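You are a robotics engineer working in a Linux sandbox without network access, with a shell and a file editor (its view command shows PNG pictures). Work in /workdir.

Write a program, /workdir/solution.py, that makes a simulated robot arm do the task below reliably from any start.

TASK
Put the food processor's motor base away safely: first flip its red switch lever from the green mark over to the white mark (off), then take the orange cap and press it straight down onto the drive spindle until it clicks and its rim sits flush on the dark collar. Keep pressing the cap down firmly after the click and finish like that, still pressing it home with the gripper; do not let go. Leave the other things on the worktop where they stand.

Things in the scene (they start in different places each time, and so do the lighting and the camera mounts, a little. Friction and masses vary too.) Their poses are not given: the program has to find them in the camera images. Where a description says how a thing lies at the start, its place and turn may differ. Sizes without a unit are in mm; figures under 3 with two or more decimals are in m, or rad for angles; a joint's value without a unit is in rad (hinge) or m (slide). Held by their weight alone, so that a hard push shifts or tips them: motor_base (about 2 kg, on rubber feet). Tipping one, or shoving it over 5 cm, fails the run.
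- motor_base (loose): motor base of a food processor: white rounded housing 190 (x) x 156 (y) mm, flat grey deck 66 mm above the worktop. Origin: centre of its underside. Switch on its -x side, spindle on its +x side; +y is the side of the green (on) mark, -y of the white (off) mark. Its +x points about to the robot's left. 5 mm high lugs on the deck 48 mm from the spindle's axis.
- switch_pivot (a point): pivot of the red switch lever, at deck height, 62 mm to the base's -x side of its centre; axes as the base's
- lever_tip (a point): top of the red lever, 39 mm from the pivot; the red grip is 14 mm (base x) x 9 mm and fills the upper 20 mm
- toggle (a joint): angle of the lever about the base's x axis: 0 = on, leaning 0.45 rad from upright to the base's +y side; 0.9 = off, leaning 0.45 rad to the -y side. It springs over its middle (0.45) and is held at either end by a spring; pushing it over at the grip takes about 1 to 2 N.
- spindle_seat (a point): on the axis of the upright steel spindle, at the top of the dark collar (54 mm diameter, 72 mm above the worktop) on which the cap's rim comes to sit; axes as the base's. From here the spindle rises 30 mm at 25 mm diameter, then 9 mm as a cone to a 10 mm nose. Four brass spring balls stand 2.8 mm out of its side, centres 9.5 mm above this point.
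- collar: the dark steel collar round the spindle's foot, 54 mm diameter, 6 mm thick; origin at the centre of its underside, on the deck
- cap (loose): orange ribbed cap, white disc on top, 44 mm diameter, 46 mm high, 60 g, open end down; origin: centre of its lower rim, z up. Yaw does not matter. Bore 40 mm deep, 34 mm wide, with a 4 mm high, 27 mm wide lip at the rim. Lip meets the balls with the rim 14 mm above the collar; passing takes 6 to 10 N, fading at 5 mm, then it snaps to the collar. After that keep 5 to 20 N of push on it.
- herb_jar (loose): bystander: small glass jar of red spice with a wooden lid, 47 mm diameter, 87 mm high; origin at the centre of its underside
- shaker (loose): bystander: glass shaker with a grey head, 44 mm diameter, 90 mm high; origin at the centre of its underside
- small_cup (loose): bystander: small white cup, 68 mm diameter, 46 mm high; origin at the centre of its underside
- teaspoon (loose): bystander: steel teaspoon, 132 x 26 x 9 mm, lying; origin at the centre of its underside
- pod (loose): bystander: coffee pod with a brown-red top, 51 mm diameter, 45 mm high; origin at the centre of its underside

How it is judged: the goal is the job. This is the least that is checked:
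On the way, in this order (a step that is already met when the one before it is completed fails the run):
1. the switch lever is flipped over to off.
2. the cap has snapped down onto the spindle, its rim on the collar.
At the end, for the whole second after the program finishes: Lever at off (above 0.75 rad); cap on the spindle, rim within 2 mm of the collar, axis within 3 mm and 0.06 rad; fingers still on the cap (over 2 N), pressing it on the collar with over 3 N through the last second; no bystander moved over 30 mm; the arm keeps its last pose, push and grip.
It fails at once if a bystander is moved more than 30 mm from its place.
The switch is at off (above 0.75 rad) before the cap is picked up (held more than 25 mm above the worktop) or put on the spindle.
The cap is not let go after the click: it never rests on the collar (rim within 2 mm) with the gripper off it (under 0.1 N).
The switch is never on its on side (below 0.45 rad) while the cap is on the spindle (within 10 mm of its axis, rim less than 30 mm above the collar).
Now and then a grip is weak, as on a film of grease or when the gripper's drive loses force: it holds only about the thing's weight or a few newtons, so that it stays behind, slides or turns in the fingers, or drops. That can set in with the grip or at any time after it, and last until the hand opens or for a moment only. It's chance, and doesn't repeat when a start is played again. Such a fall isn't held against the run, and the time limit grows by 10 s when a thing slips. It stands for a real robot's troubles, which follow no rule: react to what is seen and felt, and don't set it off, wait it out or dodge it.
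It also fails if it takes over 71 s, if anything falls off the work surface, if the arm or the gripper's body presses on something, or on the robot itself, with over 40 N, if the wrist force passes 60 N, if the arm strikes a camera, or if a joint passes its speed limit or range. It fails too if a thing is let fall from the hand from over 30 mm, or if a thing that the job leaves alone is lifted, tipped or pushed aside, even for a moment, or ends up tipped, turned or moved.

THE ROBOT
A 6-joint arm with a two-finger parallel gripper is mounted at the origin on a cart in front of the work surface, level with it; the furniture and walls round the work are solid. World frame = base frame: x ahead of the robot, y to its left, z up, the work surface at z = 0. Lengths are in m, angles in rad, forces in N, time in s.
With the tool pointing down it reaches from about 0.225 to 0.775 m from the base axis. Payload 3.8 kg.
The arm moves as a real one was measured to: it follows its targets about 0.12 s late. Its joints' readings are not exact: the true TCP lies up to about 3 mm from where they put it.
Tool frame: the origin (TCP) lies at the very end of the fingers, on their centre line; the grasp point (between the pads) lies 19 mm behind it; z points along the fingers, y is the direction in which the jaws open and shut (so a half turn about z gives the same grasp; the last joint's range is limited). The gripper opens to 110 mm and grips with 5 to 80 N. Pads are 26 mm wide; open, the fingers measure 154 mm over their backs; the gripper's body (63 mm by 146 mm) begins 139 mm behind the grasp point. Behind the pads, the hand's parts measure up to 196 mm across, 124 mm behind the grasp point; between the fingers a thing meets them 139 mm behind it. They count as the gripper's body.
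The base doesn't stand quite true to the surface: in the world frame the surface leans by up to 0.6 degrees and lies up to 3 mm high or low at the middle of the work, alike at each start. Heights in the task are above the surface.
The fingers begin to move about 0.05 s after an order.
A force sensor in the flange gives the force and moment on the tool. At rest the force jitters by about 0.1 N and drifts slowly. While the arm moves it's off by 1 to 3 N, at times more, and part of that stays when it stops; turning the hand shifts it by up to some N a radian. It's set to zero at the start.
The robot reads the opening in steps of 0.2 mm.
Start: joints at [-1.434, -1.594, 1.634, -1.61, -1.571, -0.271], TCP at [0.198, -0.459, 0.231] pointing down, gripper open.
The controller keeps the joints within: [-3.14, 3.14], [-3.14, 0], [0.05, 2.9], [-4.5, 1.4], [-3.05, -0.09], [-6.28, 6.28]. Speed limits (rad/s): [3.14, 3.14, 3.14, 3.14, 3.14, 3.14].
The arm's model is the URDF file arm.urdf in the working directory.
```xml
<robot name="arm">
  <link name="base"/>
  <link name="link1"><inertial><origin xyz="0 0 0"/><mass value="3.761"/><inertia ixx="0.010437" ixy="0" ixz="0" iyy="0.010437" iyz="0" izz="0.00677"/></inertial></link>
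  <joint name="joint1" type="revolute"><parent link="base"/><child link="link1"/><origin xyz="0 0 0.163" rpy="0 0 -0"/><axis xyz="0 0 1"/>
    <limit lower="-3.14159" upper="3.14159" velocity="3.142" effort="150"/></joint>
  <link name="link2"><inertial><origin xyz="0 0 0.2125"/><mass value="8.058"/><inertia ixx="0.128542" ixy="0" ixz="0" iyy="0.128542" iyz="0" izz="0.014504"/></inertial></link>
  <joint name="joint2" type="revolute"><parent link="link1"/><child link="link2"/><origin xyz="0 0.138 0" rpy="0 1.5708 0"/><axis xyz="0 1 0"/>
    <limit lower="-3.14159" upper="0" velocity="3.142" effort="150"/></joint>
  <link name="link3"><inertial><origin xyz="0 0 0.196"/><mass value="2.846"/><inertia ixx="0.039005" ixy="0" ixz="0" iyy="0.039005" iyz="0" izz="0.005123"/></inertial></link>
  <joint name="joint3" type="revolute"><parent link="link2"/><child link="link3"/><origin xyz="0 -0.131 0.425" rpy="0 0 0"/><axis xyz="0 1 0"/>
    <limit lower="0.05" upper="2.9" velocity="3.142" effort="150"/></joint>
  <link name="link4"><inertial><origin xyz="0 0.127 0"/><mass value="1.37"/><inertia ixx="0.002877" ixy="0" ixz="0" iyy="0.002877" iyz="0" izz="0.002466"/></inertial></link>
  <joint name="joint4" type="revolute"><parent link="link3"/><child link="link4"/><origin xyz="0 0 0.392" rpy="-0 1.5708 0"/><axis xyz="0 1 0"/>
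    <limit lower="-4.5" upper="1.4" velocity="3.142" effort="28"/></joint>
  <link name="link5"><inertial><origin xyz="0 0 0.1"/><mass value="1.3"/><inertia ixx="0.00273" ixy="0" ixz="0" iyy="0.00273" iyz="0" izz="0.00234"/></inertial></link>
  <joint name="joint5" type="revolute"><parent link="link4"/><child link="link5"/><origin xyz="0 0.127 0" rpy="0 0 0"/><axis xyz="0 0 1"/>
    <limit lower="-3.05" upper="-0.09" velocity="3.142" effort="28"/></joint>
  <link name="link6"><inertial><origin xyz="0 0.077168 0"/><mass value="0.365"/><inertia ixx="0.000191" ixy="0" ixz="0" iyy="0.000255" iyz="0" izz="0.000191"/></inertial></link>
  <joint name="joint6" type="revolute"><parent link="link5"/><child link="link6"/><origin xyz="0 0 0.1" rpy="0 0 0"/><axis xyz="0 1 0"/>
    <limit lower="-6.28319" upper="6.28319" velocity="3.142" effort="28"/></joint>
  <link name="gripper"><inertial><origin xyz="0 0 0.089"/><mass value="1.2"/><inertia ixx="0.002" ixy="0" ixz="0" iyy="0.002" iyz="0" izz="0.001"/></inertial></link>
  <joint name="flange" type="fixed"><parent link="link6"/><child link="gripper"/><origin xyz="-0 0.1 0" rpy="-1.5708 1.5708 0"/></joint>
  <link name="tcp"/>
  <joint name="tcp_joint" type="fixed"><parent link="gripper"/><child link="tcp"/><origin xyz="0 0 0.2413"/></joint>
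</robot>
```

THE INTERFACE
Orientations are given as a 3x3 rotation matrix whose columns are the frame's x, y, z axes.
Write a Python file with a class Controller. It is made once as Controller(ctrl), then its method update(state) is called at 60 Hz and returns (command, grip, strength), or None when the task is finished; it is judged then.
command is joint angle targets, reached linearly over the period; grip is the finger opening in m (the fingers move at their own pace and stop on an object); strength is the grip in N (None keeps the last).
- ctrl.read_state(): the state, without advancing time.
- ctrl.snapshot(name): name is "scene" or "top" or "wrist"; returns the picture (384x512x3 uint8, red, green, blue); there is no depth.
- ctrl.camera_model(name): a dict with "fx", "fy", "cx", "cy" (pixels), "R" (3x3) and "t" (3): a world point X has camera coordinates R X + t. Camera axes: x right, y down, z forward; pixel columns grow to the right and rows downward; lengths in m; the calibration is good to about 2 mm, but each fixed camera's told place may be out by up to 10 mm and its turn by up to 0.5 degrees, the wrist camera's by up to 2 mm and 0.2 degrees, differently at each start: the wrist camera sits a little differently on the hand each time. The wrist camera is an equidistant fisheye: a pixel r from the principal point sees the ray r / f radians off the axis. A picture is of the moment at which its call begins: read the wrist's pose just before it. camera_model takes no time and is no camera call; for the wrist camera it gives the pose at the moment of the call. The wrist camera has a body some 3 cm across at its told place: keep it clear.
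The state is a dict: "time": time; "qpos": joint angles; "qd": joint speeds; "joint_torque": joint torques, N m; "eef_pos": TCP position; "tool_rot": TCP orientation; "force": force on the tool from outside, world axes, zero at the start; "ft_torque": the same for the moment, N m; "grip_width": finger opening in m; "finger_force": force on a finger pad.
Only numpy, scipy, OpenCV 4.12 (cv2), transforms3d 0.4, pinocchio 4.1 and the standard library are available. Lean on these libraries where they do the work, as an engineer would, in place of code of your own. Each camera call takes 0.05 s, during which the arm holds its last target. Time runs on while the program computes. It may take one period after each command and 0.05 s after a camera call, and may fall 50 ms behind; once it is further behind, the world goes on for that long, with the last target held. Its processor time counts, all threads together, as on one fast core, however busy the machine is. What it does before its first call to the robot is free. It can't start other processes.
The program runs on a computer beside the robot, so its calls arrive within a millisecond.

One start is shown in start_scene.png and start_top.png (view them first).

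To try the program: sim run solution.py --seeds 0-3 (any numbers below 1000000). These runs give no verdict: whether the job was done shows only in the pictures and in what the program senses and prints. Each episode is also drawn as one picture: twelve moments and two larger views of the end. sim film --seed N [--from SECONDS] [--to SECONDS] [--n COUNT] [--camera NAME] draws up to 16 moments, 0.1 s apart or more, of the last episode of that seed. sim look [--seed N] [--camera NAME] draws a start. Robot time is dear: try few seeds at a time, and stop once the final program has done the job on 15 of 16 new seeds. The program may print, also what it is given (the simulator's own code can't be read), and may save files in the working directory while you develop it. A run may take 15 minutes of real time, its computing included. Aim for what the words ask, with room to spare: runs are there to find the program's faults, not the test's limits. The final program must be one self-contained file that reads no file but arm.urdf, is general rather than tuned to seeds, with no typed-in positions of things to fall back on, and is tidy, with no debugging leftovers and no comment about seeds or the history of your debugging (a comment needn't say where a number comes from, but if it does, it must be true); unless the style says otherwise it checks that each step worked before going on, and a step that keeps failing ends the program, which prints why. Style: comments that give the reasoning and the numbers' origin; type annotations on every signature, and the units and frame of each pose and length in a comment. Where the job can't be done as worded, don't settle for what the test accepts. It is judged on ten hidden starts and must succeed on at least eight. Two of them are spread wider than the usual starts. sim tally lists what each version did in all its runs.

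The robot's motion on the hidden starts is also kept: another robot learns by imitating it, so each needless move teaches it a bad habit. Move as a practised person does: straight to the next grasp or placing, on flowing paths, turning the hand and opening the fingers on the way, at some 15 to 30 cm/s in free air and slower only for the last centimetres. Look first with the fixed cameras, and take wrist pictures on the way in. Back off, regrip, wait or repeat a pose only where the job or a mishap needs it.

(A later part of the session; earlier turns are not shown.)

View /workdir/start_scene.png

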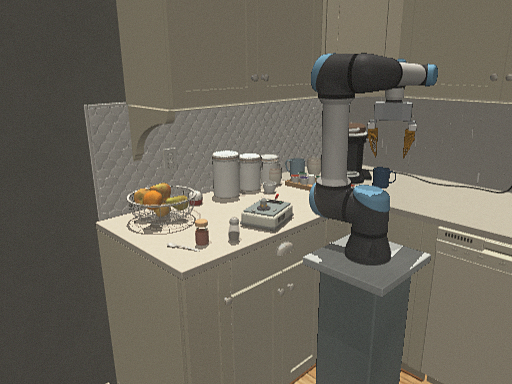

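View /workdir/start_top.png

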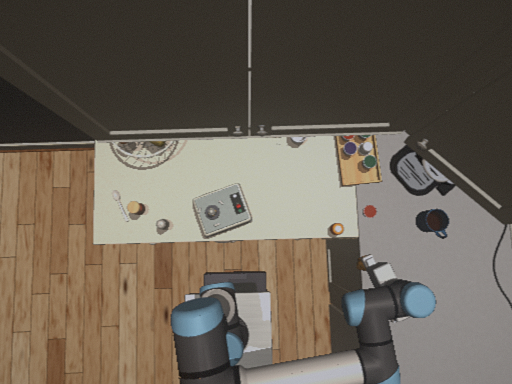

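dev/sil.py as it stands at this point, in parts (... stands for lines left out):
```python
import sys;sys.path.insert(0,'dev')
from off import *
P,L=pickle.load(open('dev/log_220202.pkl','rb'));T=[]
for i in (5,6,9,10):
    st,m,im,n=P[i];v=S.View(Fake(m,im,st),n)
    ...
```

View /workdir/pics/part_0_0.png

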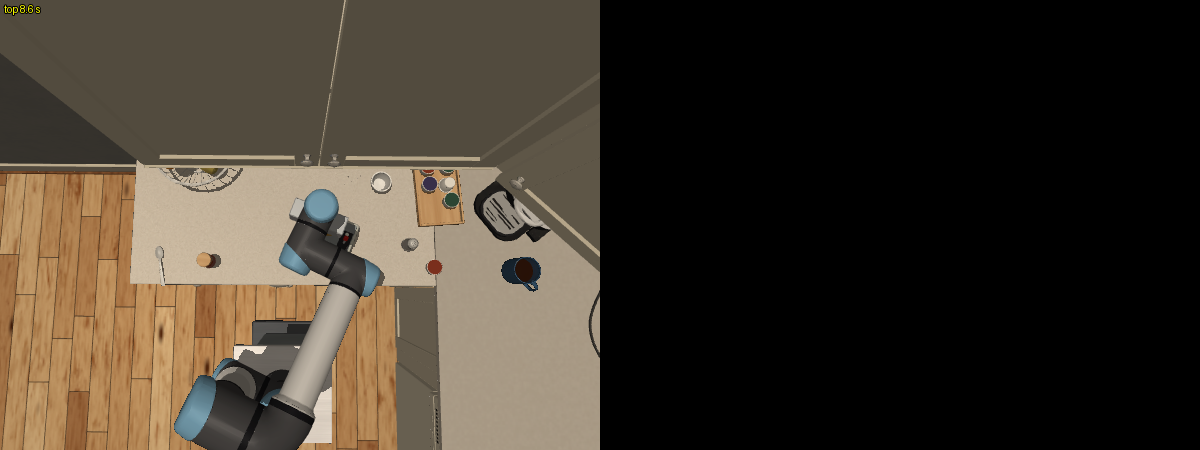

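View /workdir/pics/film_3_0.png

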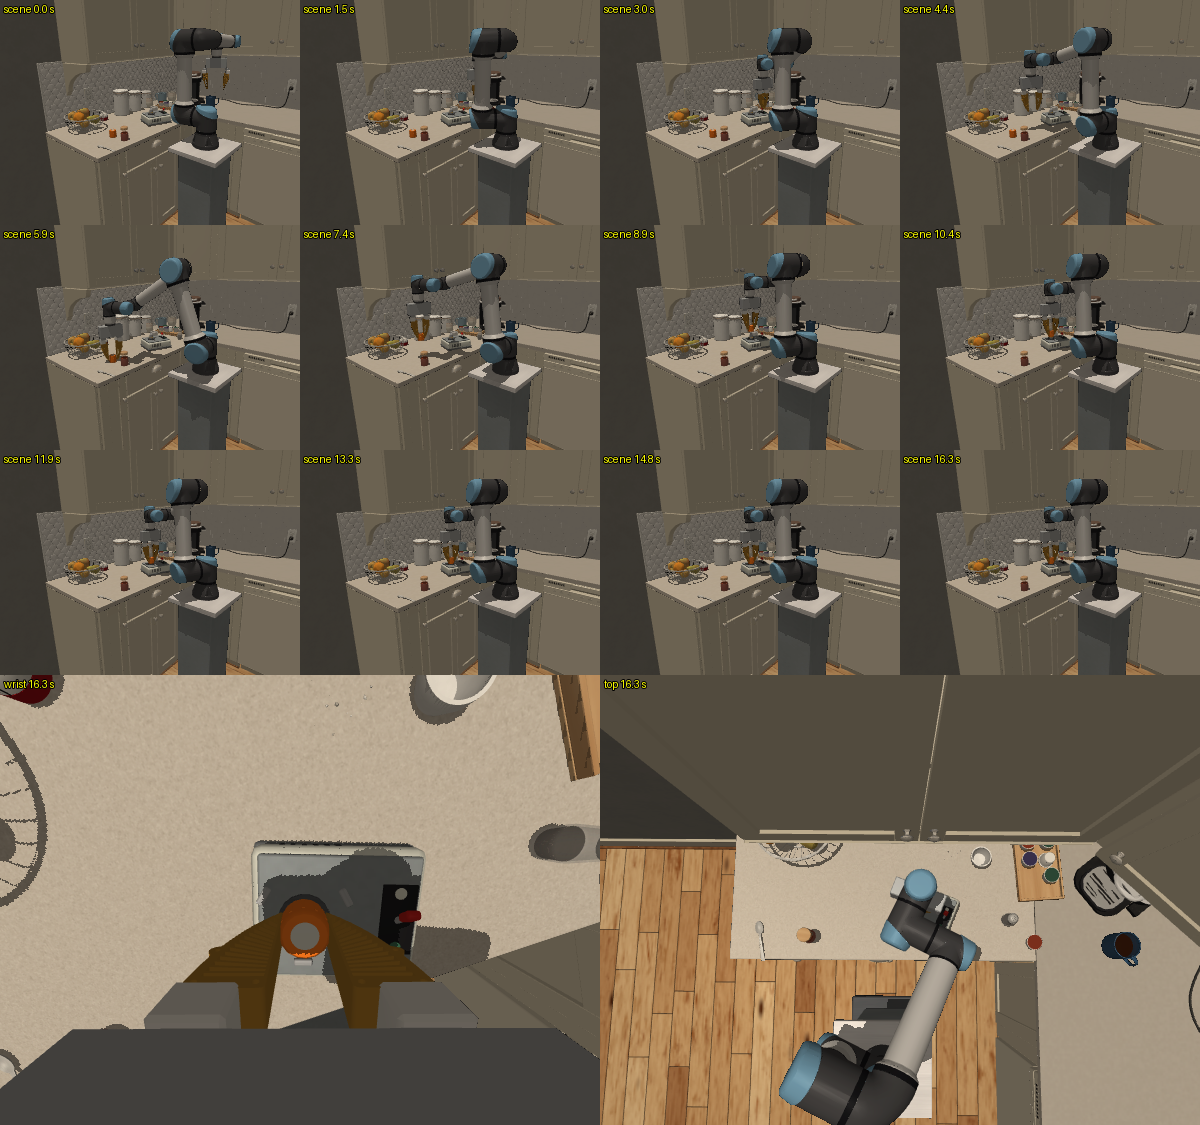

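```bash
cd /workdir; cp solution.py dev/v1.py; cat > solution.py <<'E'
"""Switch the food processor off, then press its cap onto the spindle and hold it there.

The top camera gives rough places (to about 2 cm). Wrist pictures taken on the way in refine
them to about a millimetre, and the force sensor guides the cap down the spindle.

Units are m, rad, s and N. Points and poses are in the world frame unless a comment says
otherwise. Other frames: "base" is the motor base's (origin at the centre of its underside),
"tool" is the TCP's, and "cap" has its origin at the centre of the white disc, z out of the disc.
"""
from __future__ import annotations

from collections import deque
from dataclasses import dataclass
from typing import Any, Generator

import cv2
import numpy as np
import pinocchio as pin
from scipy.optimize import least_squares

cv2.setNumThreads(1)  # all threads' time is charged, so more of them gain nothing

Array = np.ndarray
Edges = tuple[Array, Array]  # points on an outline (m) and the unit normals there
Steps = Generator[None, None, Any]  # a piece of behaviour; it yields once per control period

DT = 1 / 60  # s, control period
LAG = 0.12  # s, by which the arm trails its targets
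UP = np.array([0.0, 0.0, 1.0])

# Shapes, m. From the task's description, except the spindle's x and the disc's radius, which
# were measured in wrist pictures.
DECK_Z = 0.066
PIVOT = np.array([-0.062, 0.0, DECK_Z])  # base frame
SEAT = np.array([0.035, 0.0, 0.072])  # base frame, top of the collar
SPINDLE_HEIGHT = 0.039  # above the seat
CAP_HEIGHT = 0.046
CAP_RADIUS = 0.022
DISC_RADIUS = 0.0123
RIM = -CAP_HEIGHT * UP  # cap frame, centre of the open end

# The part of the worktop that is searched: its centre and half sizes in x and y, m.
WORK_CENTRE = np.array([0.53, 0.0, 0.0])
WORK_HALF = (0.24, 0.62)

# The wall cabinet's door knobs reach out to x = 0.595 m at the height of the wrist (triangulated
# with the fixed cameras), and the wrist's housing has a radius of about 0.04 m.
WRIST_MAX_X = 0.55  # m
WRIST_TO_TCP = 0.341  # m, along the tool's axis (arm.urdf)
MAX_LEAN = 0.3  # rad

TRAVEL_Z = 0.14  # m, fingertips 3 cm over the spindle's nose, the tallest thing on the way
GRASP_DEPTH = 0.031  # m of cap between the pads; the tips stay 15 mm above its rim
OPENING = 0.062  # m, 9 mm of play on each side of the cap
GRIP = 60.0  # N, holds a 20 N push even at a friction coefficient of 0.2
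PUSH = 12.0  # N, the middle of the 5 to 20 N that the task asks for
MAX_TILT = 0.045  # rad of the cap in the hand; the task allows 0.06 on the spindle
ATTEMPTS = 4


class Failure(Exception):
    """A step cannot be completed, and the program ends; the message says why."""


class Mishap(Exception):
    """The cap is not held as it should be, and has to be taken anew."""


# ---------------------------------------------------------------------------------- geometry

def heading(angle: float | Array) -> Array:
    """Level unit vector(s) at the given angle(s) (rad) from the x axis."""
    return np.stack([np.cos(angle), np.sin(angle), np.zeros_like(angle)], axis=-1)


def upright(point: Array, yaw: float = 0.0) -> pin.SE3:
    """The pose at a point (m) with z up, turned by yaw (rad)."""
    return pin.SE3(pin.exp3(yaw * UP), np.array(point, float))


def yaw_of(pose: pin.SE3) -> float:
    """Heading of a pose's x axis, 0 to 2 pi rad."""
    return float(np.arctan2(pose.rotation[1, 0], pose.rotation[0, 0]) % (2 * np.pi))


def tilt_of(pose: pin.SE3) -> float:
    """Angle of a pose's z axis from the vertical, rad."""
    return float(np.arccos(np.clip(pose.rotation[2, 2], -1, 1)))


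def place(pose: pin.SE3, points: Array) -> Array:
    """World coordinates (m) of points given in the pose's frame."""
    return points @ pose.rotation.T + pose.translation


def circle(centre: Array, radius: float, count: int) -> Edges:
    """A level circle (m) with outward normals."""
    normals = heading(np.arange(count) * 2 * np.pi / count)
    return centre + radius * normals, normals


def rectangle(centre: Array, half_x: float, half_y: float, per_side: int) -> Edges:
    """A level rectangle (m) with outward normals, less its corners, which may be rounded."""
    normals = np.repeat(heading(np.arange(4) * np.pi / 2), per_side, axis=0)
    along = np.tile(np.linspace(-0.85, 0.85, per_side), 4)[:, None] * np.cross(UP, normals)
    return centre + (normals + along) * [half_x, half_y, 0.0], normals


def join(*parts: Edges) -> Edges:
    """Several outlines as one."""
    return np.vstack([p for p, _ in parts]), np.vstack([n for _, n in parts])


def lean_needed(yaw: float | Array, x: float) -> float | Array:
    """Lean of the hand about its jaw axis (rad) that keeps the wrist off the wall cabinet,
    with the TCP at x (m) and the tool's x axis heading at yaw (rad)."""
    excess = max(x - WRIST_MAX_X, 0.0) / WRIST_TO_TCP
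    return np.arcsin(np.minimum(excess / np.maximum(-np.cos(yaw), 1e-6), 1.0))


def hand_down(yaw: float, lean: float = 0.0) -> Array:
    """Tool orientation with the fingers down, its x axis heading at yaw and the wrist leaning
    that way by lean (rad). The wrist camera is on the opposite side."""
    return pin.rpy.rpyToMatrix(np.pi, lean, yaw)


def grasp_yaw(cap: Array, obstacles: Array, preferred: float, far_x: float) -> float:
    """The hand's yaw (rad) that leaves the open fingers room beside the cap (a point, m).

    Obstacles are rows of x, y and radius (m); far_x (m) is the farthest this grasp has to go.
    """
    yaws = np.pi + np.radians(np.arange(-90, 91, 5))
    yaws = yaws[lean_needed(yaws, min(far_x, WRIST_MAX_X + 0.09)) <= MAX_LEAN]
    offsets = (obstacles[:, :2] - cap[:2]).T
    # Seen from above, the open fingers fill about 30 mm by 110 mm.
    beyond_x = np.maximum(np.abs(heading(yaws)[:, :2] @ offsets) - 0.015, 0)
    beyond_y = np.maximum(np.abs(heading(yaws + np.pi / 2)[:, :2] @ offsets) - 0.055, 0)
    room = (np.hypot(beyond_x, beyond_y) - obstacles[:, 2]).min(axis=1)
    # Room beyond 25 mm is worth no further turning.
    return float(yaws[np.argmax(np.minimum(room, 0.025) - 0.004 * np.abs(yaws - preferred))])


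# ------------------------------------------------------------------------------------ vision

class View:
    """One picture, with the poses that the camera and the hand had when it was taken."""

    def __init__(self, ctrl: Any, name: str) -> None:
        state, model = ctrl.read_state(), ctrl.camera_model(name)
        self.rgb = ctrl.snapshot(name).astype(np.float32)
        self.hand = pin.SE3(np.array(state["tool_rot"]), np.array(state["eef_pos"]))
        self.fisheye = name == "wrist"
        self.rot = np.array(model["R"])  # world to camera
        self.origin = -self.rot.T @ model["t"]  # m
        self.focal = np.array([model["fx"], model["fy"]])  # pixels
        self.centre = np.array([model["cx"], model["cy"]])  # pixels

    def project(self, points: Array) -> Array:
        """Pixel column and row of points (m)."""
        local = (points - self.origin) @ self.rot.T
        if self.fisheye:
            off_axis = np.hypot(local[..., :1], local[..., 1:2]) + 1e-9
            scale = np.arctan2(off_axis, local[..., 2:]) / off_axis
        else:
            scale = 1 / local[..., 2:]
        return self.centre + self.focal * scale * local[..., :2]

    def sample(self, points: Array) -> Array:
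        """Colours seen at a two-dimensional array of points (m); black outside the picture."""
        return cv2.remap(self.rgb, self.project(points).astype(np.float32), None, cv2.INTER_LINEAR)

    def plan(self, centre: Array, half: tuple[float, float], step: float) -> tuple[Array, Array]:
        """A true-to-scale map of the level plane round centre, with half sizes and step in m:
        its colours, and the point (m) of each cell. Rows run along x, columns along y."""
        x, y = np.meshgrid(*(np.arange(-h, h, step) for h in half), indexing="ij")
        points = centre + np.stack([x, y, np.zeros_like(x)], axis=-1)
        return self.sample(points), points


def orangeness(rgb: Array) -> Array:
    """About 0.5 on the cap and 0 on grey. Being a ratio, it hardly changes in a shadow."""
    return (rgb[..., 0] - rgb[..., 2]) / (rgb[..., 0] + rgb[..., 2] + 20)


def redness(rgb: Array) -> Array:
    """About 0.5 on the lever's grip and 0 on grey."""
    return (rgb[..., 0] - rgb[..., 1]) / (rgb[..., 0] + rgb[..., 1] + 20)


def base_edges() -> Edges:
    """The switch plate, white mark, collar and deck (m, base frame), with normals towards the
    brighter side. All sizes but the collar's were measured in wrist pictures."""
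    mark, outward = circle(PIVOT + [0.0, -0.029, 0.002], 0.006, 16)
    return join(rectangle(PIVOT + 0.001 * UP, 0.018, 0.038, 10), (mark, -outward),
                circle(SEAT - 0.002 * UP, 0.027, 40), rectangle(DECK_Z * UP, 0.083, 0.066, 10))


BASE_EDGES = base_edges()


def fit_edges(view: View, edges: Edges, colour: Array, guess: pin.SE3, axis: Array,
              reaches: tuple[float, ...]) -> tuple[pin.SE3, float]:
    """Shift a pose, and turn it about a world axis, until its edges lie on those in the picture.

    The edges (m, in the pose's frame) are rises of the RGB mix `colour` along their normals.
    There is one pass for each search distance in reaches (m). Returns the pose and the share of
    the edge points that were seen within 1 mm of it.
    """
    model, normals = edges

    def moved(change: Array) -> pin.SE3:
        return pin.SE3(pin.exp3(change[3] * axis) @ guess.rotation, guess.translation + change[:3])

    def misses(change: Array, points: Array, planes: Array) -> Array:
        # In mm. The weak pull on height and turn only settles what the edges leave open.
        apart = ((place(moved(change), points) - view.origin) * planes).sum(axis=1)
        return 1000 * np.r_[apart, change[2:] * [0.05, 0.001]]

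    change = np.zeros(4)
    for reach in reaches:
        pose = moved(change)
        points, across = place(pose, model), normals @ pose.rotation.T
        offsets = np.linspace(-reach, reach, 25)
        rgb = view.sample(points[:, None] + offsets[:, None] * across[:, None])
        profile = cv2.GaussianBlur(rgb @ colour, (7, 1), 1.5)
        rise = (profile[:, 4:] - profile[:, :-4]) / (rgb.mean(axis=(1, 2))[:, None] + 10)
        peak = rise.argmax(axis=1)
        found = (rise.max(axis=1) > 0.04) & (peak > 0) & (peak < rise.shape[1] - 1)
        if found.sum() < 10:
            return guess, 0.0
        # Each bit of edge seen spans a plane with the camera; its model point belongs in it.
        rays = points + offsets[peak + 2, None] * across - view.origin
        planes = np.cross(rays, np.cross(pose.rotation[:, 2], across))[found]
        planes /= np.linalg.norm(planes, axis=1, keepdims=True)
        # The Cauchy loss sets aside the edges of shadows and of things in front.
        fit = least_squares(misses, change, args=(model[found], planes), loss="cauchy",
                            f_scale=150 * reach, x_scale=[0.001, 0.001, 0.003, 0.01], max_nfev=8)
        change = fit.x
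    return moved(change), float(np.sum(np.abs(fit.fun[:-2]) < 1.0) / len(model))


def match_base(view: View, pivots: Array, yaws: Array, step: float) -> tuple[pin.SE3, float]:
    """Of all the base's poses with these lever pivots (m) and yaws (rad), the one whose edges
    agree best with the picture, mapped at step (m); and its score, 1 at most."""
    low, high = pivots.min(axis=0), pivots.max(axis=0)
    rgb, grid = view.plan((low + high) / 2, tuple((high - low)[:2] / 2 + 0.18), step)
    # Only the direction of the brightness slope counts, so light and shadow score alike.
    level = cv2.GaussianBlur(np.log(rgb.mean(axis=2) + 10), (0, 0), 0.8)
    slope = np.stack(np.gradient(level), axis=-1)
    slope /= np.linalg.norm(slope, axis=-1, keepdims=True) + 0.03
    cells = np.rint((pivots - grid[0, 0])[:, :2] / step).astype(int)
    points, normals = BASE_EDGES
    scores = []
    for yaw in yaws:
        turn = pin.exp3(yaw * UP)[:2]
        at = cells[:, None] + np.rint((points - PIVOT) @ turn.T / step).astype(int)
        scores.append(np.einsum("spk,pk->s", slope[at[..., 0], at[..., 1]], normals @ turn.T))
    i, j = np.unravel_index(np.argmax(scores), (len(yaws), len(pivots)))
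    return upright(pivots[j], yaws[i]) * upright(-PIVOT), float(scores[i][j] / len(points))


def find_base(top: View) -> pin.SE3:
    """The base's rough pose, tried wherever something dark lies next to something red."""
    rgb, grid = top.plan(WORK_CENTRE + DECK_Z * UP, WORK_HALF, 0.003)
    grey = rgb.mean(axis=2)
    near_red = cv2.dilate((redness(rgb) > 0.25).astype(np.uint8), np.ones((13, 13))) > 0
    pivots = grid[near_red & (cv2.blur(grey, (7, 7)) < 0.8 * np.median(grey))]
    if len(pivots) == 0:
        raise Failure("the red lever is not in the top picture")
    # Its x axis points about to the robot's left.
    pose, score = match_base(top, pivots, np.radians(np.arange(30, 151, 4)), 0.003)
    if score < 0.3:  # true matches score 0.6 to 0.8
        raise Failure("the motor base is not in the top picture")
    return pose


def refine_base(view: View, guess: pin.SE3, doubt: float) -> pin.SE3 | None:
    """The base's pose from a wrist picture, if it is seen within doubt (m) of the guess."""
    pivots = view.plan(place(guess, PIVOT), (doubt, doubt), 0.002)[1].reshape(-1, 3)
    pose, _ = match_base(view, pivots, yaw_of(guess) + np.radians([-4, -2, 0, 2, 4]), 0.002)
    pose, support = fit_edges(view, BASE_EDGES, np.full(3, 1 / 3), pose, UP, (0.004, 0.002))
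    return pose if support > 0.4 else None


def lever_lean(view: View, base: pin.SE3) -> float | None:
    """The lever's angle from upright (rad; +0.45 is on, -0.45 off), or None if it is hidden."""
    angles = np.linspace(-0.6, 0.6, 25)
    along = np.stack([np.zeros_like(angles), np.sin(angles), np.cos(angles)], axis=-1)
    grip = PIVOT + along[:, None] * np.linspace(0.021, 0.038, 8)[:, None]  # m, base frame
    red = (redness(view.sample(place(base, grip))) > 0.25).mean(axis=1)
    return float(angles[red == red.max()].mean()) if red.max() > 0.6 else None


def match_cap(view: View, centre: Array, half: tuple[float, float], step: float) -> Array | None:
    """Centre (m) of the best orange ring with a pale middle on a map (see View.plan), if any."""
    rgb, grid = view.plan(centre, half, step)
    orange = cv2.GaussianBlur(orangeness(rgb), (0, 0), 0.002 / step)
    ring = circle(np.zeros(3), (DISC_RADIUS + CAP_RADIUS) / 2, 12)[0][:, :2]
    around = [np.roll(orange, tuple(shift), (0, 1)) for shift in np.rint(ring / step).astype(int)]
    # The ring has to be orange all round, but for one sample. The cap scores 0.3 to 0.45.
    score = np.sort(around, axis=0)[1] - np.maximum(orange, 0.0)
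    return grid.reshape(-1, 3)[score.argmax()] if score.max() > 0.17 else None


def refine_cap(view: View, guess: Array, doubt: float) -> pin.SE3 | None:
    """Pose of the standing cap from a wrist picture, if its top is within doubt (m) of the
    guess (m). The disc gives its place, and the near side of the rim its tilt to the camera."""
    top = match_cap(view, guess, (doubt + CAP_RADIUS,) * 2, 0.001)
    if top is None:
        return None
    to_camera = np.arctan2(*(view.origin - top)[1::-1])
    near_side = heading(to_camera + np.linspace(-0.7, 0.7, 12))
    edges = join(circle(np.zeros(3), DISC_RADIUS, 40), (RIM + CAP_RADIUS * near_side, -near_side))
    pose, support = fit_edges(view, edges, np.array([1.0, 0.0, -1.0]), upright(top),
                              heading(to_camera + np.pi / 2), (0.008, 0.003, 0.002))
    return pose if support > 0.55 else None


def find_bystanders(top: View) -> Array:
    """Tops (m) of the round things about 45 mm across, such as the jar and the shaker."""
    step = 0.003
    rgb, grid = top.plan(WORK_CENTRE + 0.08 * UP, WORK_HALF, step)
    slope = np.stack(np.gradient(np.log(rgb + 10), axis=(0, 1)), axis=-1)
    strongest = np.linalg.norm(slope, axis=-1).argmax(axis=2)[..., None, None]
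    slope = np.take_along_axis(slope, strongest, axis=2)[:, :, 0]
    slope /= np.linalg.norm(slope, axis=-1, keepdims=True) + 0.03
    score = np.zeros(rgb.shape[:2])
    points, normals = circle(np.zeros(3), 0.022, 16)
    for point, normal in zip(points[:, :2], normals[:, :2]):
        radial = cv2.dilate((slope @ normal) ** 2, np.ones((2, 2))) / len(points)
        score += np.roll(radial, tuple(np.rint(-point / step - 0.5).astype(int)), (0, 1))
    # They score over 0.6; straight edges and most shadows stay under 0.55.
    return grid[(score > 0.56) & (score >= cv2.dilate(score, np.ones((13, 13))))]


# ------------------------------------------------------------------------------------ motion

@dataclass
class Stroke:
    """A straight move that gathers and sheds its speed along half a cosine."""

    shift: Array  # m
    turn: Array  # rotation vector, rad
    start: float  # s, on the arm's clock
    ramp: float  # s
    end: float  # s, on the arm's clock

    def progress(self, time: float) -> float:
        """The share of the move, 0 to 1, that is done at a time (s)."""
        def run_up(t: float) -> float:
            x = min(max(t, 0.0), self.ramp)
            return (x - self.ramp / np.pi * np.sin(np.pi * x / self.ramp)) / 2 + max(t - self.ramp, 0)

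        if time >= self.end:
            return 1.0
        brake = self.end - self.ramp
        return (run_up(time - self.start) - run_up(time - brake)) / (brake - self.start)


class Arm:
    """The TCP's commanded path, as a sum of strokes. Strokes that overlap in time round off
    corners, and let a correction from the camera flow into a move that is under way."""

    def __init__(self, joints: Array) -> None:
        self.model = pin.buildModelFromUrdf("arm.urdf")
        self.data = self.model.createData()
        self.tcp = self.model.getFrameId("tcp")
        self.joints = np.array(joints)  # rad
        pin.framesForwardKinematics(self.model, self.data, self.joints)
        # The pose that the strokes are added to.
        self.pos = self.data.oMf[self.tcp].translation.copy()  # m
        self.rot = self.data.oMf[self.tcp].rotation.copy()
        self.strokes: list[Stroke] = []
        self.clock = 0.0  # s

    def pose_at(self, time: float) -> tuple[Array, Array]:
        """Commanded position (m) and orientation at a time (s) on the arm's clock."""
        pos, rot = self.pos, self.rot
        for stroke in self.strokes:
            done = stroke.progress(time)
            pos, rot = pos + done * stroke.shift, pin.exp3(done * stroke.turn) @ rot
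        return pos, rot

    @property
    def goal(self) -> Array:
        """Where the TCP will come to rest, m."""
        return self.pose_at(np.inf)[0]

    @property
    def goal_rot(self) -> Array:
        """The orientation in which it will come to rest."""
        return self.pose_at(np.inf)[1]

    @property
    def arrival(self) -> float:
        """When the commanded path comes to rest, s on the arm's clock."""
        return max([self.clock] + [stroke.end for stroke in self.strokes])

    def move(self, pos: Array, rot: Array | None = None, speed: float = 0.28) -> Stroke:
        """Head for a position (m) and orientation, at up to speed (m/s) and 1.2 rad/s."""
        shift = pos - self.goal
        turn = np.zeros(3) if rot is None else pin.log3(rot @ self.goal_rot.T)
        distance, angle = np.linalg.norm(shift), np.linalg.norm(turn)
        # Ramps that average 0.6 m/s^2 and 3 rad/s^2.
        ramp = max(min(np.sqrt(distance / 0.6), speed / 0.6), np.sqrt(angle / 3))
        ramp = float(np.clip(ramp, 0.15, 0.45))
        duration = max(distance / speed, angle / 1.2, ramp) + ramp
        self.strokes.append(Stroke(shift, turn, self.clock, ramp, self.clock + duration))
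        return self.strokes[-1]

    def move_over(self, point: Array, rot: Array | None = None) -> Stroke:
        """Head for a point's x and y (m) without changing the goal's height."""
        return self.move(np.r_[point[:2], self.goal[2]], rot)

    def move_to_height(self, z: float, speed: float = 0.25) -> Stroke:
        """Head for a height (m) without changing the goal's x and y."""
        return self.move(np.r_[self.goal[:2], z], speed=speed)

    def glide(self, velocity: Array) -> None:
        """Add a velocity (m/s) for this period."""
        self.pos = self.pos + velocity * DT

    def brake(self) -> None:
        """Give up the planned path and come to rest within 0.2 s."""
        ramp = 0.2
        pos, self.rot = self.pose_at(self.clock)
        shift = (pos - self.pose_at(self.clock - DT)[0]) / DT * ramp
        self.pos = pos - shift / 2  # the second half of a stroke that is at full speed now
        self.strokes = [Stroke(shift, np.zeros(3), self.clock - ramp, ramp, self.clock + ramp)]

    def step(self) -> Array:
        """Advance by one period and return the joint targets (rad), by Newton's method."""
        self.clock += DT
        pos, rot = self.pose_at(self.clock)
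        if self.arrival <= self.clock:
            self.pos, self.rot, self.strokes = pos, rot, []
        for _ in range(2):
            pin.framesForwardKinematics(self.model, self.data, self.joints)
            error = pin.log6(self.data.oMf[self.tcp].actInv(pin.SE3(rot, pos))).vector
            jacobian = pin.computeFrameJacobian(self.model, self.data, self.joints, self.tcp)
            self.joints = self.joints + np.linalg.solve(jacobian, error)
        return self.joints


# ----------------------------------------------------------------------------------- the job

class Controller:
    """Runs the job, written as one generator, a period at a time."""

    def __init__(self, ctrl: Any) -> None:
        self.ctrl = ctrl
        self.state = ctrl.read_state()
        self.arm = Arm(self.state["qpos"])
        self.opening, self.strength = 0.11, 20.0  # m, N
        self.forces: deque[Array] = deque(maxlen=10)  # N, the latest readings
        self.tare = np.zeros(3)  # N, the reading with the hand touching nothing
        self.base = pin.SE3.Identity()  # the motor base's pose, once it has been seen
        self.bystanders = np.zeros((0, 3))  # m
        self.held = pin.SE3.Identity()  # the cap's pose in the tool frame, once it is gripped
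        self.carrying = False
        self.steps = self.job()

    def update(self, state: dict[str, Any]) -> tuple[Array, float, float] | None:
        """Joint targets (rad), finger opening (m) and grip (N), or None at the end."""
        self.state = state
        self.forces.append(np.array(state["force"]))
        try:
            next(self.steps)
        except StopIteration:
            print("Done: the switch is off and the cap is pressed home.")
            return None
        except Failure as failure:
            print(f"Stopped: {failure}.")
            return None
        return self.arm.step(), self.opening, self.strength

    def job(self) -> Steps:
        """The whole task."""
        top = View(self.ctrl, "top")
        self.base = rough_base = find_base(top)
        cap = match_cap(top, WORK_CENTRE + CAP_HEIGHT * UP, WORK_HALF, 0.003)  # m, its top
        if cap is None:
            raise Failure("the cap is not in the top picture")
        round_things = find_bystanders(top)
        yield from self.switch_off()

        # The top camera is out by much the same everywhere, and the base has shown by how much.
        top_error = rough_base.translation - self.base.translation  # m
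        apart = np.linalg.norm((round_things - cap)[:, :2], axis=1) > 0.04
        on_base = np.all(np.abs(place(rough_base.inverse(), round_things)[:, :2]) < [0.095, 0.078], 1)
        self.bystanders = round_things[apart & ~on_base] - top_error
        cap = free_spot = cap - top_error

        for _ in range(ATTEMPTS):
            try:
                cap = yield from self.take_cap(cap)
                if not self.on_spindle(cap):
                    yield from self.carry()
                yield from self.press_home()
                return
            except Mishap as mishap:
                print(f"At {self.state['time']:.1f} s {mishap}.")
                yield from self.let_go(free_spot)
                cap = yield from self.find_cap_again(free_spot)
        raise Failure(f"the cap was lost {ATTEMPTS} times")

    # Waiting, looking and feeling.

    def until(self, time: float) -> Steps:
        """Follow the path up to a time (s) on the arm's clock, minding a carried cap."""
        while self.arm.clock < time:
            yield
            if self.carrying and not self.cap_between_fingers():
                raise Mishap("the cap slipped out of the fingers")

    def settle(self) -> Steps:
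        """Follow the path until the arm itself has arrived."""
        yield from self.until(self.arm.arrival + LAG)

    def look(self) -> Steps:
        """Take a wrist picture and return its View. The target is held for three periods
        meanwhile; making them up half before and half after keeps the arm's speed even."""
        self.arm.clock += 1.5 * DT
        yield
        view = View(self.ctrl, "wrist")
        self.arm.clock += 1.5 * DT
        return view

    def force(self) -> Array:
        """The contact force on the tool (N), smoothed over three periods."""
        return np.mean(list(self.forces)[-3:], axis=0) - self.tare

    def cap_between_fingers(self) -> bool:
        """Whether the fingers stand on the cap; the full grip sinks the pads to 41 mm."""
        return 0.036 < self.state["grip_width"] < 0.05

    def see_base(self, view: View, doubt: float) -> bool:
        """Update the base's pose, if the picture shows it within doubt (m)."""
        base = refine_base(view, self.base, doubt)
        if base is not None:
            self.base = base
        return base is not None

    def see_held_cap(self, view: View) -> pin.SE3:
        """Update the cap's pose in the hand, and return its pose in the world."""
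        cap = refine_cap(view, (view.hand * self.held).translation, 0.012)
        if cap is None:
            raise Mishap("the cap is not where the fingers should hold it")
        self.held = view.hand.actInv(cap)
        return cap

    def on_spindle(self, cap: Array) -> bool:
        """Whether a cap with its top at this point (m) has the spindle inside it."""
        offset = cap + RIM - place(self.base, SEAT)
        return bool(np.hypot(*offset[:2]) < 0.012 and offset[2] < 0.025)

    def seated_tcp(self) -> Array:
        """The TCP position (m) that puts the held cap's rim on the collar. Cap and base are
        seen by one camera at one orientation, so most of its mounting error cancels."""
        return place(self.base, SEAT) - self.arm.goal_rot @ place(self.held, RIM)

    # The switch.

    def switch_off(self) -> Steps:
        """Push the lever over with the side of the closed fingers, and see that it is off."""
        arm = self.arm
        self.opening = 0.0
        # TCP positions, m, base frame. The tips go 24 mm above the deck, level with the red
        # grip, and their leading side is 13 mm ahead of the TCP. It starts 9 mm short of the
        # lever and ends 7 mm past where the lever springs over, 3 mm short of its far stop.
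        before, after = PIVOT + [0.0, 0.043, 0.024], PIVOT + [0.0, 0.010, 0.024]

        def facing_lever() -> Array:
            yaw = yaw_of(self.base) + np.pi / 2  # the camera is then on the white mark's side
            return hand_down(yaw, min(lean_needed(yaw, place(self.base, after)[0]), MAX_LEAN))

        for attempt in range(ATTEMPTS):
            travel = arm.move(np.r_[place(self.base, before)[:2], TRAVEL_Z], facing_lever())
            yield from self.until(travel.end - 0.5)
            if not self.see_base((yield from self.look()), 0.03):
                yield from self.settle()
                if not self.see_base((yield from self.look()), 0.045):
                    raise Failure("the wrist camera does not find the motor base")
            aim = arm.move_over(place(self.base, before), facing_lever())
            yield from self.until(max(travel.end, aim.end) - 0.2)
            down = arm.move_to_height(place(self.base, before)[2])
            yield from self.until(down.start + 0.25)
            self.see_base((yield from self.look()), 0.006)
            arm.move(place(self.base, before))
            yield from self.until(down.end - 0.12)
            push = arm.move(place(self.base, after - [0.0, 0.002 * attempt, 0.0]), speed=0.08)
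            yield from self.until(push.end)
            up = arm.move_to_height(TRAVEL_Z)
            # Its 1 to 2 N are lost in the moving sensor's noise, so the camera has to tell.
            yield from self.until(up.start + 0.2)
            lean = lever_lean((yield from self.look()), self.base)
            if lean is None or lean > -0.2:
                yield from self.settle()
                lean = lever_lean((yield from self.look()), self.base)
            if lean is not None and lean <= -0.2:  # past the middle, its spring takes it to off
                yield from self.until(up.end - 0.3)
                return
            print("The lever is not at off; pushing it again.")
        raise Failure("the lever would not stay at off")

    # Fetching the cap.

    def obstacles(self, cap: Array) -> Array:
        """What the fingers could meet beside a cap with its top at this point (m): rows of
        x, y and radius (m)."""
        if cap[2] < DECK_Z + CAP_HEIGHT / 2:
            parts = rectangle(np.zeros(3), 0.095, 0.078, 15)[0]  # the housing, base frame
            radius = 0.0
        else:
            parts = np.array([PIVOT - [0.0, 0.012, 0.0]] + ([] if self.on_spindle(cap) else [SEAT]))
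            radius = 0.015
        return np.vstack([np.c_[place(self.base, parts)[:, :2], np.full(len(parts), radius)],
                          np.c_[self.bystanders[:, :2], np.full(len(self.bystanders), 0.024)]])

    def grasp_tcp(self, cap: Array) -> Array:
        """The TCP position (m) that centres the pads on a cap with its top at this point (m)."""
        pad_to_tip = 0.019
        return cap - (GRASP_DEPTH - pad_to_tip) * UP + pad_to_tip * self.arm.goal_rot[:, 2]

    def take_cap(self, cap: Array) -> Steps:
        """Go to the standing cap, with its top near this point (m), and grip it from above.
        Returns the point where its top was found."""
        arm = self.arm
        self.opening = OPENING
        # The hand keeps this orientation all the way onto the spindle.
        far_x = max(cap[0], place(self.base, SEAT)[0])
        yaw = grasp_yaw(cap, self.obstacles(cap), yaw_of(self.base) + np.pi / 2, far_x)
        travel = arm.move_over(cap, hand_down(yaw, min(lean_needed(yaw, far_x), MAX_LEAN)))
        for moment in (travel.end - 0.5, travel.end - 0.2, travel.end + LAG):
            yield from self.until(moment)  # a finger may hide the cap for part of the way
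            seen = refine_cap((yield from self.look()), cap, 0.03)
            if seen is not None:
                break
        else:
            raise Mishap("the cap is not where it was expected")
        cap = seen.translation
        aim = arm.move_over(self.grasp_tcp(cap))
        yield from self.until(max(travel.end, aim.end) - 0.3)
        down = arm.move_to_height(self.grasp_tcp(cap)[2], 0.2)
        yield from self.until((down.start + down.end) / 2 - 0.1)
        seen = refine_cap((yield from self.look()), cap, 0.008)
        cap = cap if seen is None else seen.translation
        arm.move(self.grasp_tcp(cap))
        yield from self.until(arm.arrival + 0.05)
        self.tare = np.mean(list(self.forces)[-4:], axis=0)
        self.held = pin.SE3(arm.goal_rot, arm.goal).actInv(upright(cap))
        yield from self.grip()
        return cap

    def grip(self) -> Steps:
        """Close the fingers on the cap, and check the grip by feel and by sight."""
        for _ in range(ATTEMPTS):
            # Aiming well inside the cap makes the fingers close at once if it is lost.
            self.opening, self.strength = 0.03, GRIP
            deadline = self.arm.clock + 0.5
            while self.state["finger_force"] < 0.8 * GRIP and self.arm.clock < deadline:
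                yield
            view = yield from self.look()
            if not self.cap_between_fingers():
                raise Mishap("the fingers missed the cap")
            if self.state["finger_force"] > 0.5 * GRIP:
                self.see_held_cap(view)
                return
            print("The grip is weak; gripping again.")
            self.opening = OPENING
            yield from self.until(self.arm.clock + 0.3)
        raise Failure("the gripper does not build up its force")

    def check_carried_cap(self, view: View) -> None:
        """Make sure that the cap hangs straight, and deep enough in the hand to be pressed."""
        cap = self.see_held_cap(view)
        if tilt_of(cap) > MAX_TILT or -self.held.translation[2] < GRASP_DEPTH / 2:
            raise Mishap("the cap has shifted in the fingers")

    def carry(self) -> Steps:
        """Lift the cap and bring it over the spindle, its rim 15 mm above the nose."""
        arm = self.arm
        hover = (SPINDLE_HEIGHT + 0.015) * UP  # m, of the rim above the seat
        self.carrying = True
        up = arm.move_to_height((self.seated_tcp() + hover)[2])
        # By the time it has moved 1 cm sideways, the rim is above the jar and the shaker.
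        yield from self.until(up.end - 0.42)
        self.check_carried_cap((yield from self.look()))
        travel = arm.move(self.seated_tcp() + hover)
        for moment in (travel.end - 0.6, travel.end - 0.2):
            yield from self.until(moment)
            view = yield from self.look()
            self.check_carried_cap(view)
            self.see_base(view, 0.008)
            arm.move(self.seated_tcp() + hover)

    # Pressing it home.

    def press_home(self) -> Steps:
        """Press the cap on until both the force and the camera say that it is seated."""
        for _ in range(2 * ATTEMPTS):
            firm = yield from self.push_down()
            view = yield from self.look()
            cap = self.see_held_cap(view)
            seat = place(self.base, SEAT)
            gap = (place(cap, RIM) - seat)[2]  # m; 0 seated, about 13 mm on the spring balls
            if firm and gap < 0.005 and tilt_of(cap) < 0.06:
                return
            print(f"At {self.state['time']:.1f} s the cap has slid in the fingers.")
            regrasp = self.grasp_tcp(cap.translation)
            if gap > 0.008:  # it has not clicked, and will stay on the balls by itself
                self.carrying, self.opening = False, OPENING
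                yield from self.until(self.arm.clock + 0.25)
                self.arm.move(regrasp)
                yield from self.settle()
                self.held = pin.SE3(self.arm.goal_rot, regrasp).actInv(cap)
                yield from self.grip()
            elif firm or self.arm.goal[2] < seat[2] + 0.008:
                yield from self.regrip_in_touch(regrasp[2])
        raise Failure("the cap would not go home on the spindle")

    def push_down(self) -> Steps:
        """Lower the cap, yielding sideways to the spindle. Returns True once it bears PUSH at
        the collar's height, and False if the hand goes on down without meeting that force."""
        arm = self.arm
        seated_z, collar_z = self.seated_tcp()[2], place(self.base, SEAT)[2]
        above_balls = arm.goal[2] - seated_z > 0.009
        speed, peak, steady = 0.0, 0.0, 0
        while steady < 12:
            z = arm.pose_at(arm.clock)[0][2]
            height = z - seated_z  # m, of the rim above the collar; good to about 2 mm
            if height > 0.036:  # still clear of the cone
                self.tare = np.mean(self.forces, axis=0)
            force = self.force() if height <= 0.036 else np.zeros(3)
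            if height < 0.018:
                peak = max(peak, force[2])
            missed_balls = above_balls and height < 0.004 and peak < 5.0  # they take 6 N or more
            if missed_balls or height < -0.005 or z < collar_z + 0.005:
                return False

            # Arm and pads give about 18 N/mm. With the arm's lag, 0.3 mm/s per N is a gain that
            # settles without swinging; the balls give way, and allow a higher one.
            if height > 0.0045:
                limit = np.interp(height, [0.014, 0.02, 0.026, 0.028, 0.035, 0.045],
                                  [0.015, 0.03, 0.03, 0.015, 0.015, 0.06])  # slow at cone and balls
                wanted = limit * (1 - force[2] / (10.0 if height > 0.022 else 24.0))
                speed = min(max(wanted, 0.001), limit, speed + 0.3 * DT)
                if force[2] > 30.0:
                    raise Mishap("the cap jams on the spindle")
            else:
                speed = 0.0003 * min(PUSH - force[2], PUSH + 2)
                steady = steady + 1 if abs(force[2] - PUSH) < 2.0 else 0
            sideways = force[:2] - np.clip(force[:2], -1.0, 1.0)  # N beyond the sensor's noise
            arm.glide(np.r_[0.0005 * sideways, -speed])
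            yield from self.until(arm.clock + DT / 2)
        return True

    def regrip_in_touch(self, z: float) -> Steps:
        """Renew the grip on the clicked cap, with the TCP at height z (m), without letting go:
        the hand shifts as it opens, so that one finger stays leaning on the cap's side."""
        arm = self.arm
        side = arm.goal_rot[:, 1]
        self.carrying = False
        shut, wide = 0.040, 0.054  # m

        def follow(opening: float, duration: float, lean: float) -> Steps:
            # Go to an opening (m) in a duration (s), leaning on the cap with lean (N).
            periods = round(duration / DT)
            for width in np.linspace(self.opening, opening, periods + 1)[1:]:
                parted = max(width, 2 * CAP_RADIUS) - max(self.opening, 2 * CAP_RADIUS)
                self.opening = width
                arm.glide(side * (parted / 2 / DT + 0.0006 * (lean + self.force() @ side)))
                yield

        self.opening = shut
        yield from follow(shut, 0.5, 4.0)
        yield from follow(wide, 1.0, 4.0)
        up = arm.move_to_height(z, 0.02)
        self.held = pin.SE3(np.eye(3), -arm.goal_rot.T @ up.shift) * self.held
        yield from follow(wide, up.end - up.start, 4.0)
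        yield from follow(shut, 1.0, 4.0)
        self.opening = 0.03
        yield from follow(0.03, 0.3, 0.0)
        self.see_held_cap((yield from self.look()))

    # After a mishap.

    def let_go(self, free_spot: Array) -> Steps:
        """Stop, and rise with an open hand. A cap still in the fingers is first stood on the
        free spot (m, its top when standing there)."""
        arm = self.arm
        self.carrying = False
        arm.brake()
        yield from self.settle()
        if self.cap_between_fingers():
            arm.move_to_height(TRAVEL_Z + 0.025)  # it may hang that much lower than it should
            yield from self.until(arm.arrival - 0.2)
            stand = self.grasp_tcp(free_spot)
            arm.move_over(stand)
            while arm.clock < arm.arrival and self.cap_between_fingers():
                yield
            arm.brake()
            if self.cap_between_fingers():
                arm.move_to_height(stand[2] + GRASP_DEPTH)
                yield from self.settle()
                self.tare = np.mean(list(self.forces)[-4:], axis=0)
                while self.force()[2] < 3.0 and arm.goal[2] > stand[2] - 0.003:
                    arm.glide(-0.015 * UP)
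                    yield
        self.opening = OPENING
        yield from self.until(arm.clock + 0.2)
        arm.move_to_height(TRAVEL_Z + 0.015)
        yield from self.settle()

    def find_cap_again(self, free_spot: Array) -> Steps:
        """Look round for the cap, on the worktop or on the base. Returns its top (m)."""
        for vantage in (None, free_spot, self.base.translation):
            if vantage is not None:
                self.arm.move_over(vantage - [0.05, 0.0, 0.0], hand_down(np.pi))
                yield from self.settle()
            view = yield from self.look()
            for floor in (0.0, DECK_Z, SEAT[2] + 0.013):
                z = self.base.translation[2] + floor + CAP_HEIGHT
                rough = match_cap(view, np.r_[view.origin[:2], z], (0.25, 0.3), 0.002)
                cap = None if rough is None else refine_cap(view, rough, 0.005)
                if cap is not None and abs(cap.translation[2] - z) < 0.02:
                    return cap.translation
        raise Failure("the cap is not to be seen standing anywhere")
E
cat > dev/wrap.py <<'E'

# ---- dev logging ----
import pickle as _pk, time as _tm
np.set_printoptions(suppress=True,precision=1)
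_Inner = Controller
class _Rec:
    def __init__(s, c): s.c=c; s.pics=[]
    def read_state(s): s.st=s.c.read_state(); return s.st
    def camera_model(s,n): s.m=s.c.camera_model(n); return s.m
    def snapshot(s,n):
        im=s.c.snapshot(n); s.pics.append((s.st,s.m,im,n)); return im
_fe=fit_edges
def fit_edges(view,edges,*a):
    p,su=_fe(view,edges,*a)
    if edges is BASE_EDGES: print('  base',p.translation*1e3,'yaw %.1f sup %.2f'%(np.degrees(yaw_of(p)),su))
    else: print('  cap',p.translation*1e3,'tilt %.1f sup %.2f'%(np.degrees(tilt_of(p)),su),'tool',view.hand.actInv(p).translation*1e3,'rim',place(view.hand.actInv(p),RIM)*1e3)
    return p,su
_ll=lever_lean
def lever_lean(*a):
    r=_ll(*a); print('  lever',r); return r
_gy=grasp_yaw
def grasp_yaw(c,o,*a):
    r=_gy(c,o,*a); d=np.hypot(*(o[:,:2]-c[:2]).T)-o[:,2]; print('  guess',c*1e3,'yaw %.0f nearest %.0f'%(np.degrees(r),d.min()*1e3)); return r
class Controller(_Inner):
    def __init__(s, ctrl):
        s.rec=_Rec(ctrl); s.log=[]; super().__init__(s.rec)
    def push_down(s):
        p=s.seated_tcp(); n=len(s.log); r=yield from super().push_down()
        F=np.array([l[0]['force'] for l in s.log[n:]]+[s.state['force']])-s.tare
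        print('  push',r,'T %.1f'%(len(F)/60),'err(tool)',s.arm.goal_rot.T@(s.state['eef_pos']-p)*1e3,'F',s.force(),'maxFz %.1f maxFxy %.1f'%(F[:,2].max(),np.hypot(*F[:,:2].T).max()))
        return r
    def update(s, st):
        try: r=super().update(st)
        except Exception:
            import traceback; print(traceback.format_exc()); r=None
        s.log.append((st,s.arm.pose_at(s.arm.clock)[0].copy(),s.opening))
        if r is None:
            n='dev/log_%d.pkl'%(_tm.time()*10%1e6); print('LOG',n,'t',round(st['time'],2)); _pk.dump((s.rec.pics,s.log),open(n,'wb'))
        return r
E
cat > dev/off2.py <<'E'
import sys;sys.path.insert(0,'dev')
from off import *
d=pickle.load(open('dev/p0.pkl','rb'));T=[]
for k in list(range(1,7))+list(range(9,27)):
    im=cv2.imread(f'pics/look_{k}.png');v=S.View(Fake(d['top'][0],np.ascontiguousarray(im[...,::-1])),'top')
    t=time.time();b=S.find_base(v);c=S.match_cap(v,S.WORK_CENTRE+.046*S.UP,S.WORK_HALF,.003);B=S.find_bystanders(v);t=time.time()-t
    o=cv2.resize(im,None,fx=1.5,fy=1.5)
    for p in S.place(b,S.BASE_EDGES[0]): cv2.circle(o,pt(v,p),0,(0,255,255))
    B=B[(np.linalg.norm((B-c)[:,:2],axis=1)>.04)&~np.all(np.abs(S.place(b.inverse(),B)[:,:2])<[.095,.078],1)]
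    for p in B: cv2.circle(o,pt(v,p),10,(255,0,0))
    C=S.Controller.__new__(S.Controller);C.base=b;C.bystanders=B
    y=S.grasp_yaw(c,C.obstacles(c),S.yaw_of(b)+np.pi/2,max(c[0],S.place(b,S.SEAT)[0]))
    cv2.polylines(o,[np.array([pt(v,c+i*.015*S.heading(y)+j*.055*S.heading(y+np.pi/2)) for i,j in((1,1),(1,-1),(-1,-1),(-1,1))])],True,(0,0,255))
    T.append(o[180:390,135:630]);print(round(t,2),round(np.degrees(y)),end='; ')
cv2.imwrite('m.png',np.vstack([np.hstack(T[i:i+3]) for i in range(0,24,3)]))
P,L=pickle.load(open('dev/log_220202.pkl','rb'))
for st,m,im,n in P[4:]:
    v=S.View(Fake(m,im,st),n);p=S.refine_cap(v,v.hand.act(np.array([0,0,-.031])) if st['time']>6 else np.array([.521,.262,.045]),.01)
    print((p.translation*1e3).round(1),np.degrees(S.tilt_of(p)).round(1),(S.place(v.hand.actInv(p),S.RIM)*1e3).round(1))
print(S.hand_down(np.pi,.2).round(2))
E
python3 dev/off2.py
```

View /workdir/m.png

```text
0.21 160; 0.19 200; 0.16 165; 0.16 185; 0.17 185; 0.2 170; 0.13 170; 0.18 160; 0.21 195; 0.21 185; 0.14 165; 0.19 160; 0.14 95; 0.12 170; 0.2 200; 0.16 145; 0.16 170; 0.12 175; 0.15 160; 0.13 160; 0.08 185; 0.11 160; 0.11 185; 0.17 230; [520.9 263.4  48. ] 0.5 [ 30.4 100.3 138.2]
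[521.5 262.8  44.8] 0.6 [ -0.5   0.2 110.1]
[521.8 262.8  46.2] 0.6 [-0.6  0.1 13.9]
[521.9 262.8  99.3] 0.5 [-0.7  0.1 13.8]
[517.  -52.1 174.7] 0.6 [-0.6  0.1 13.9]
[517.7 -99.9 174.5] 0.8 [-0.7  0.1 14. ]
[ 517.9 -100.7  119.7] 0.5 [-0.1  0.1 13.7]
[[-0.98  0.    0.2 ]
 [ 0.    1.    0.  ]
 [-0.2   0.   -0.98]]
```

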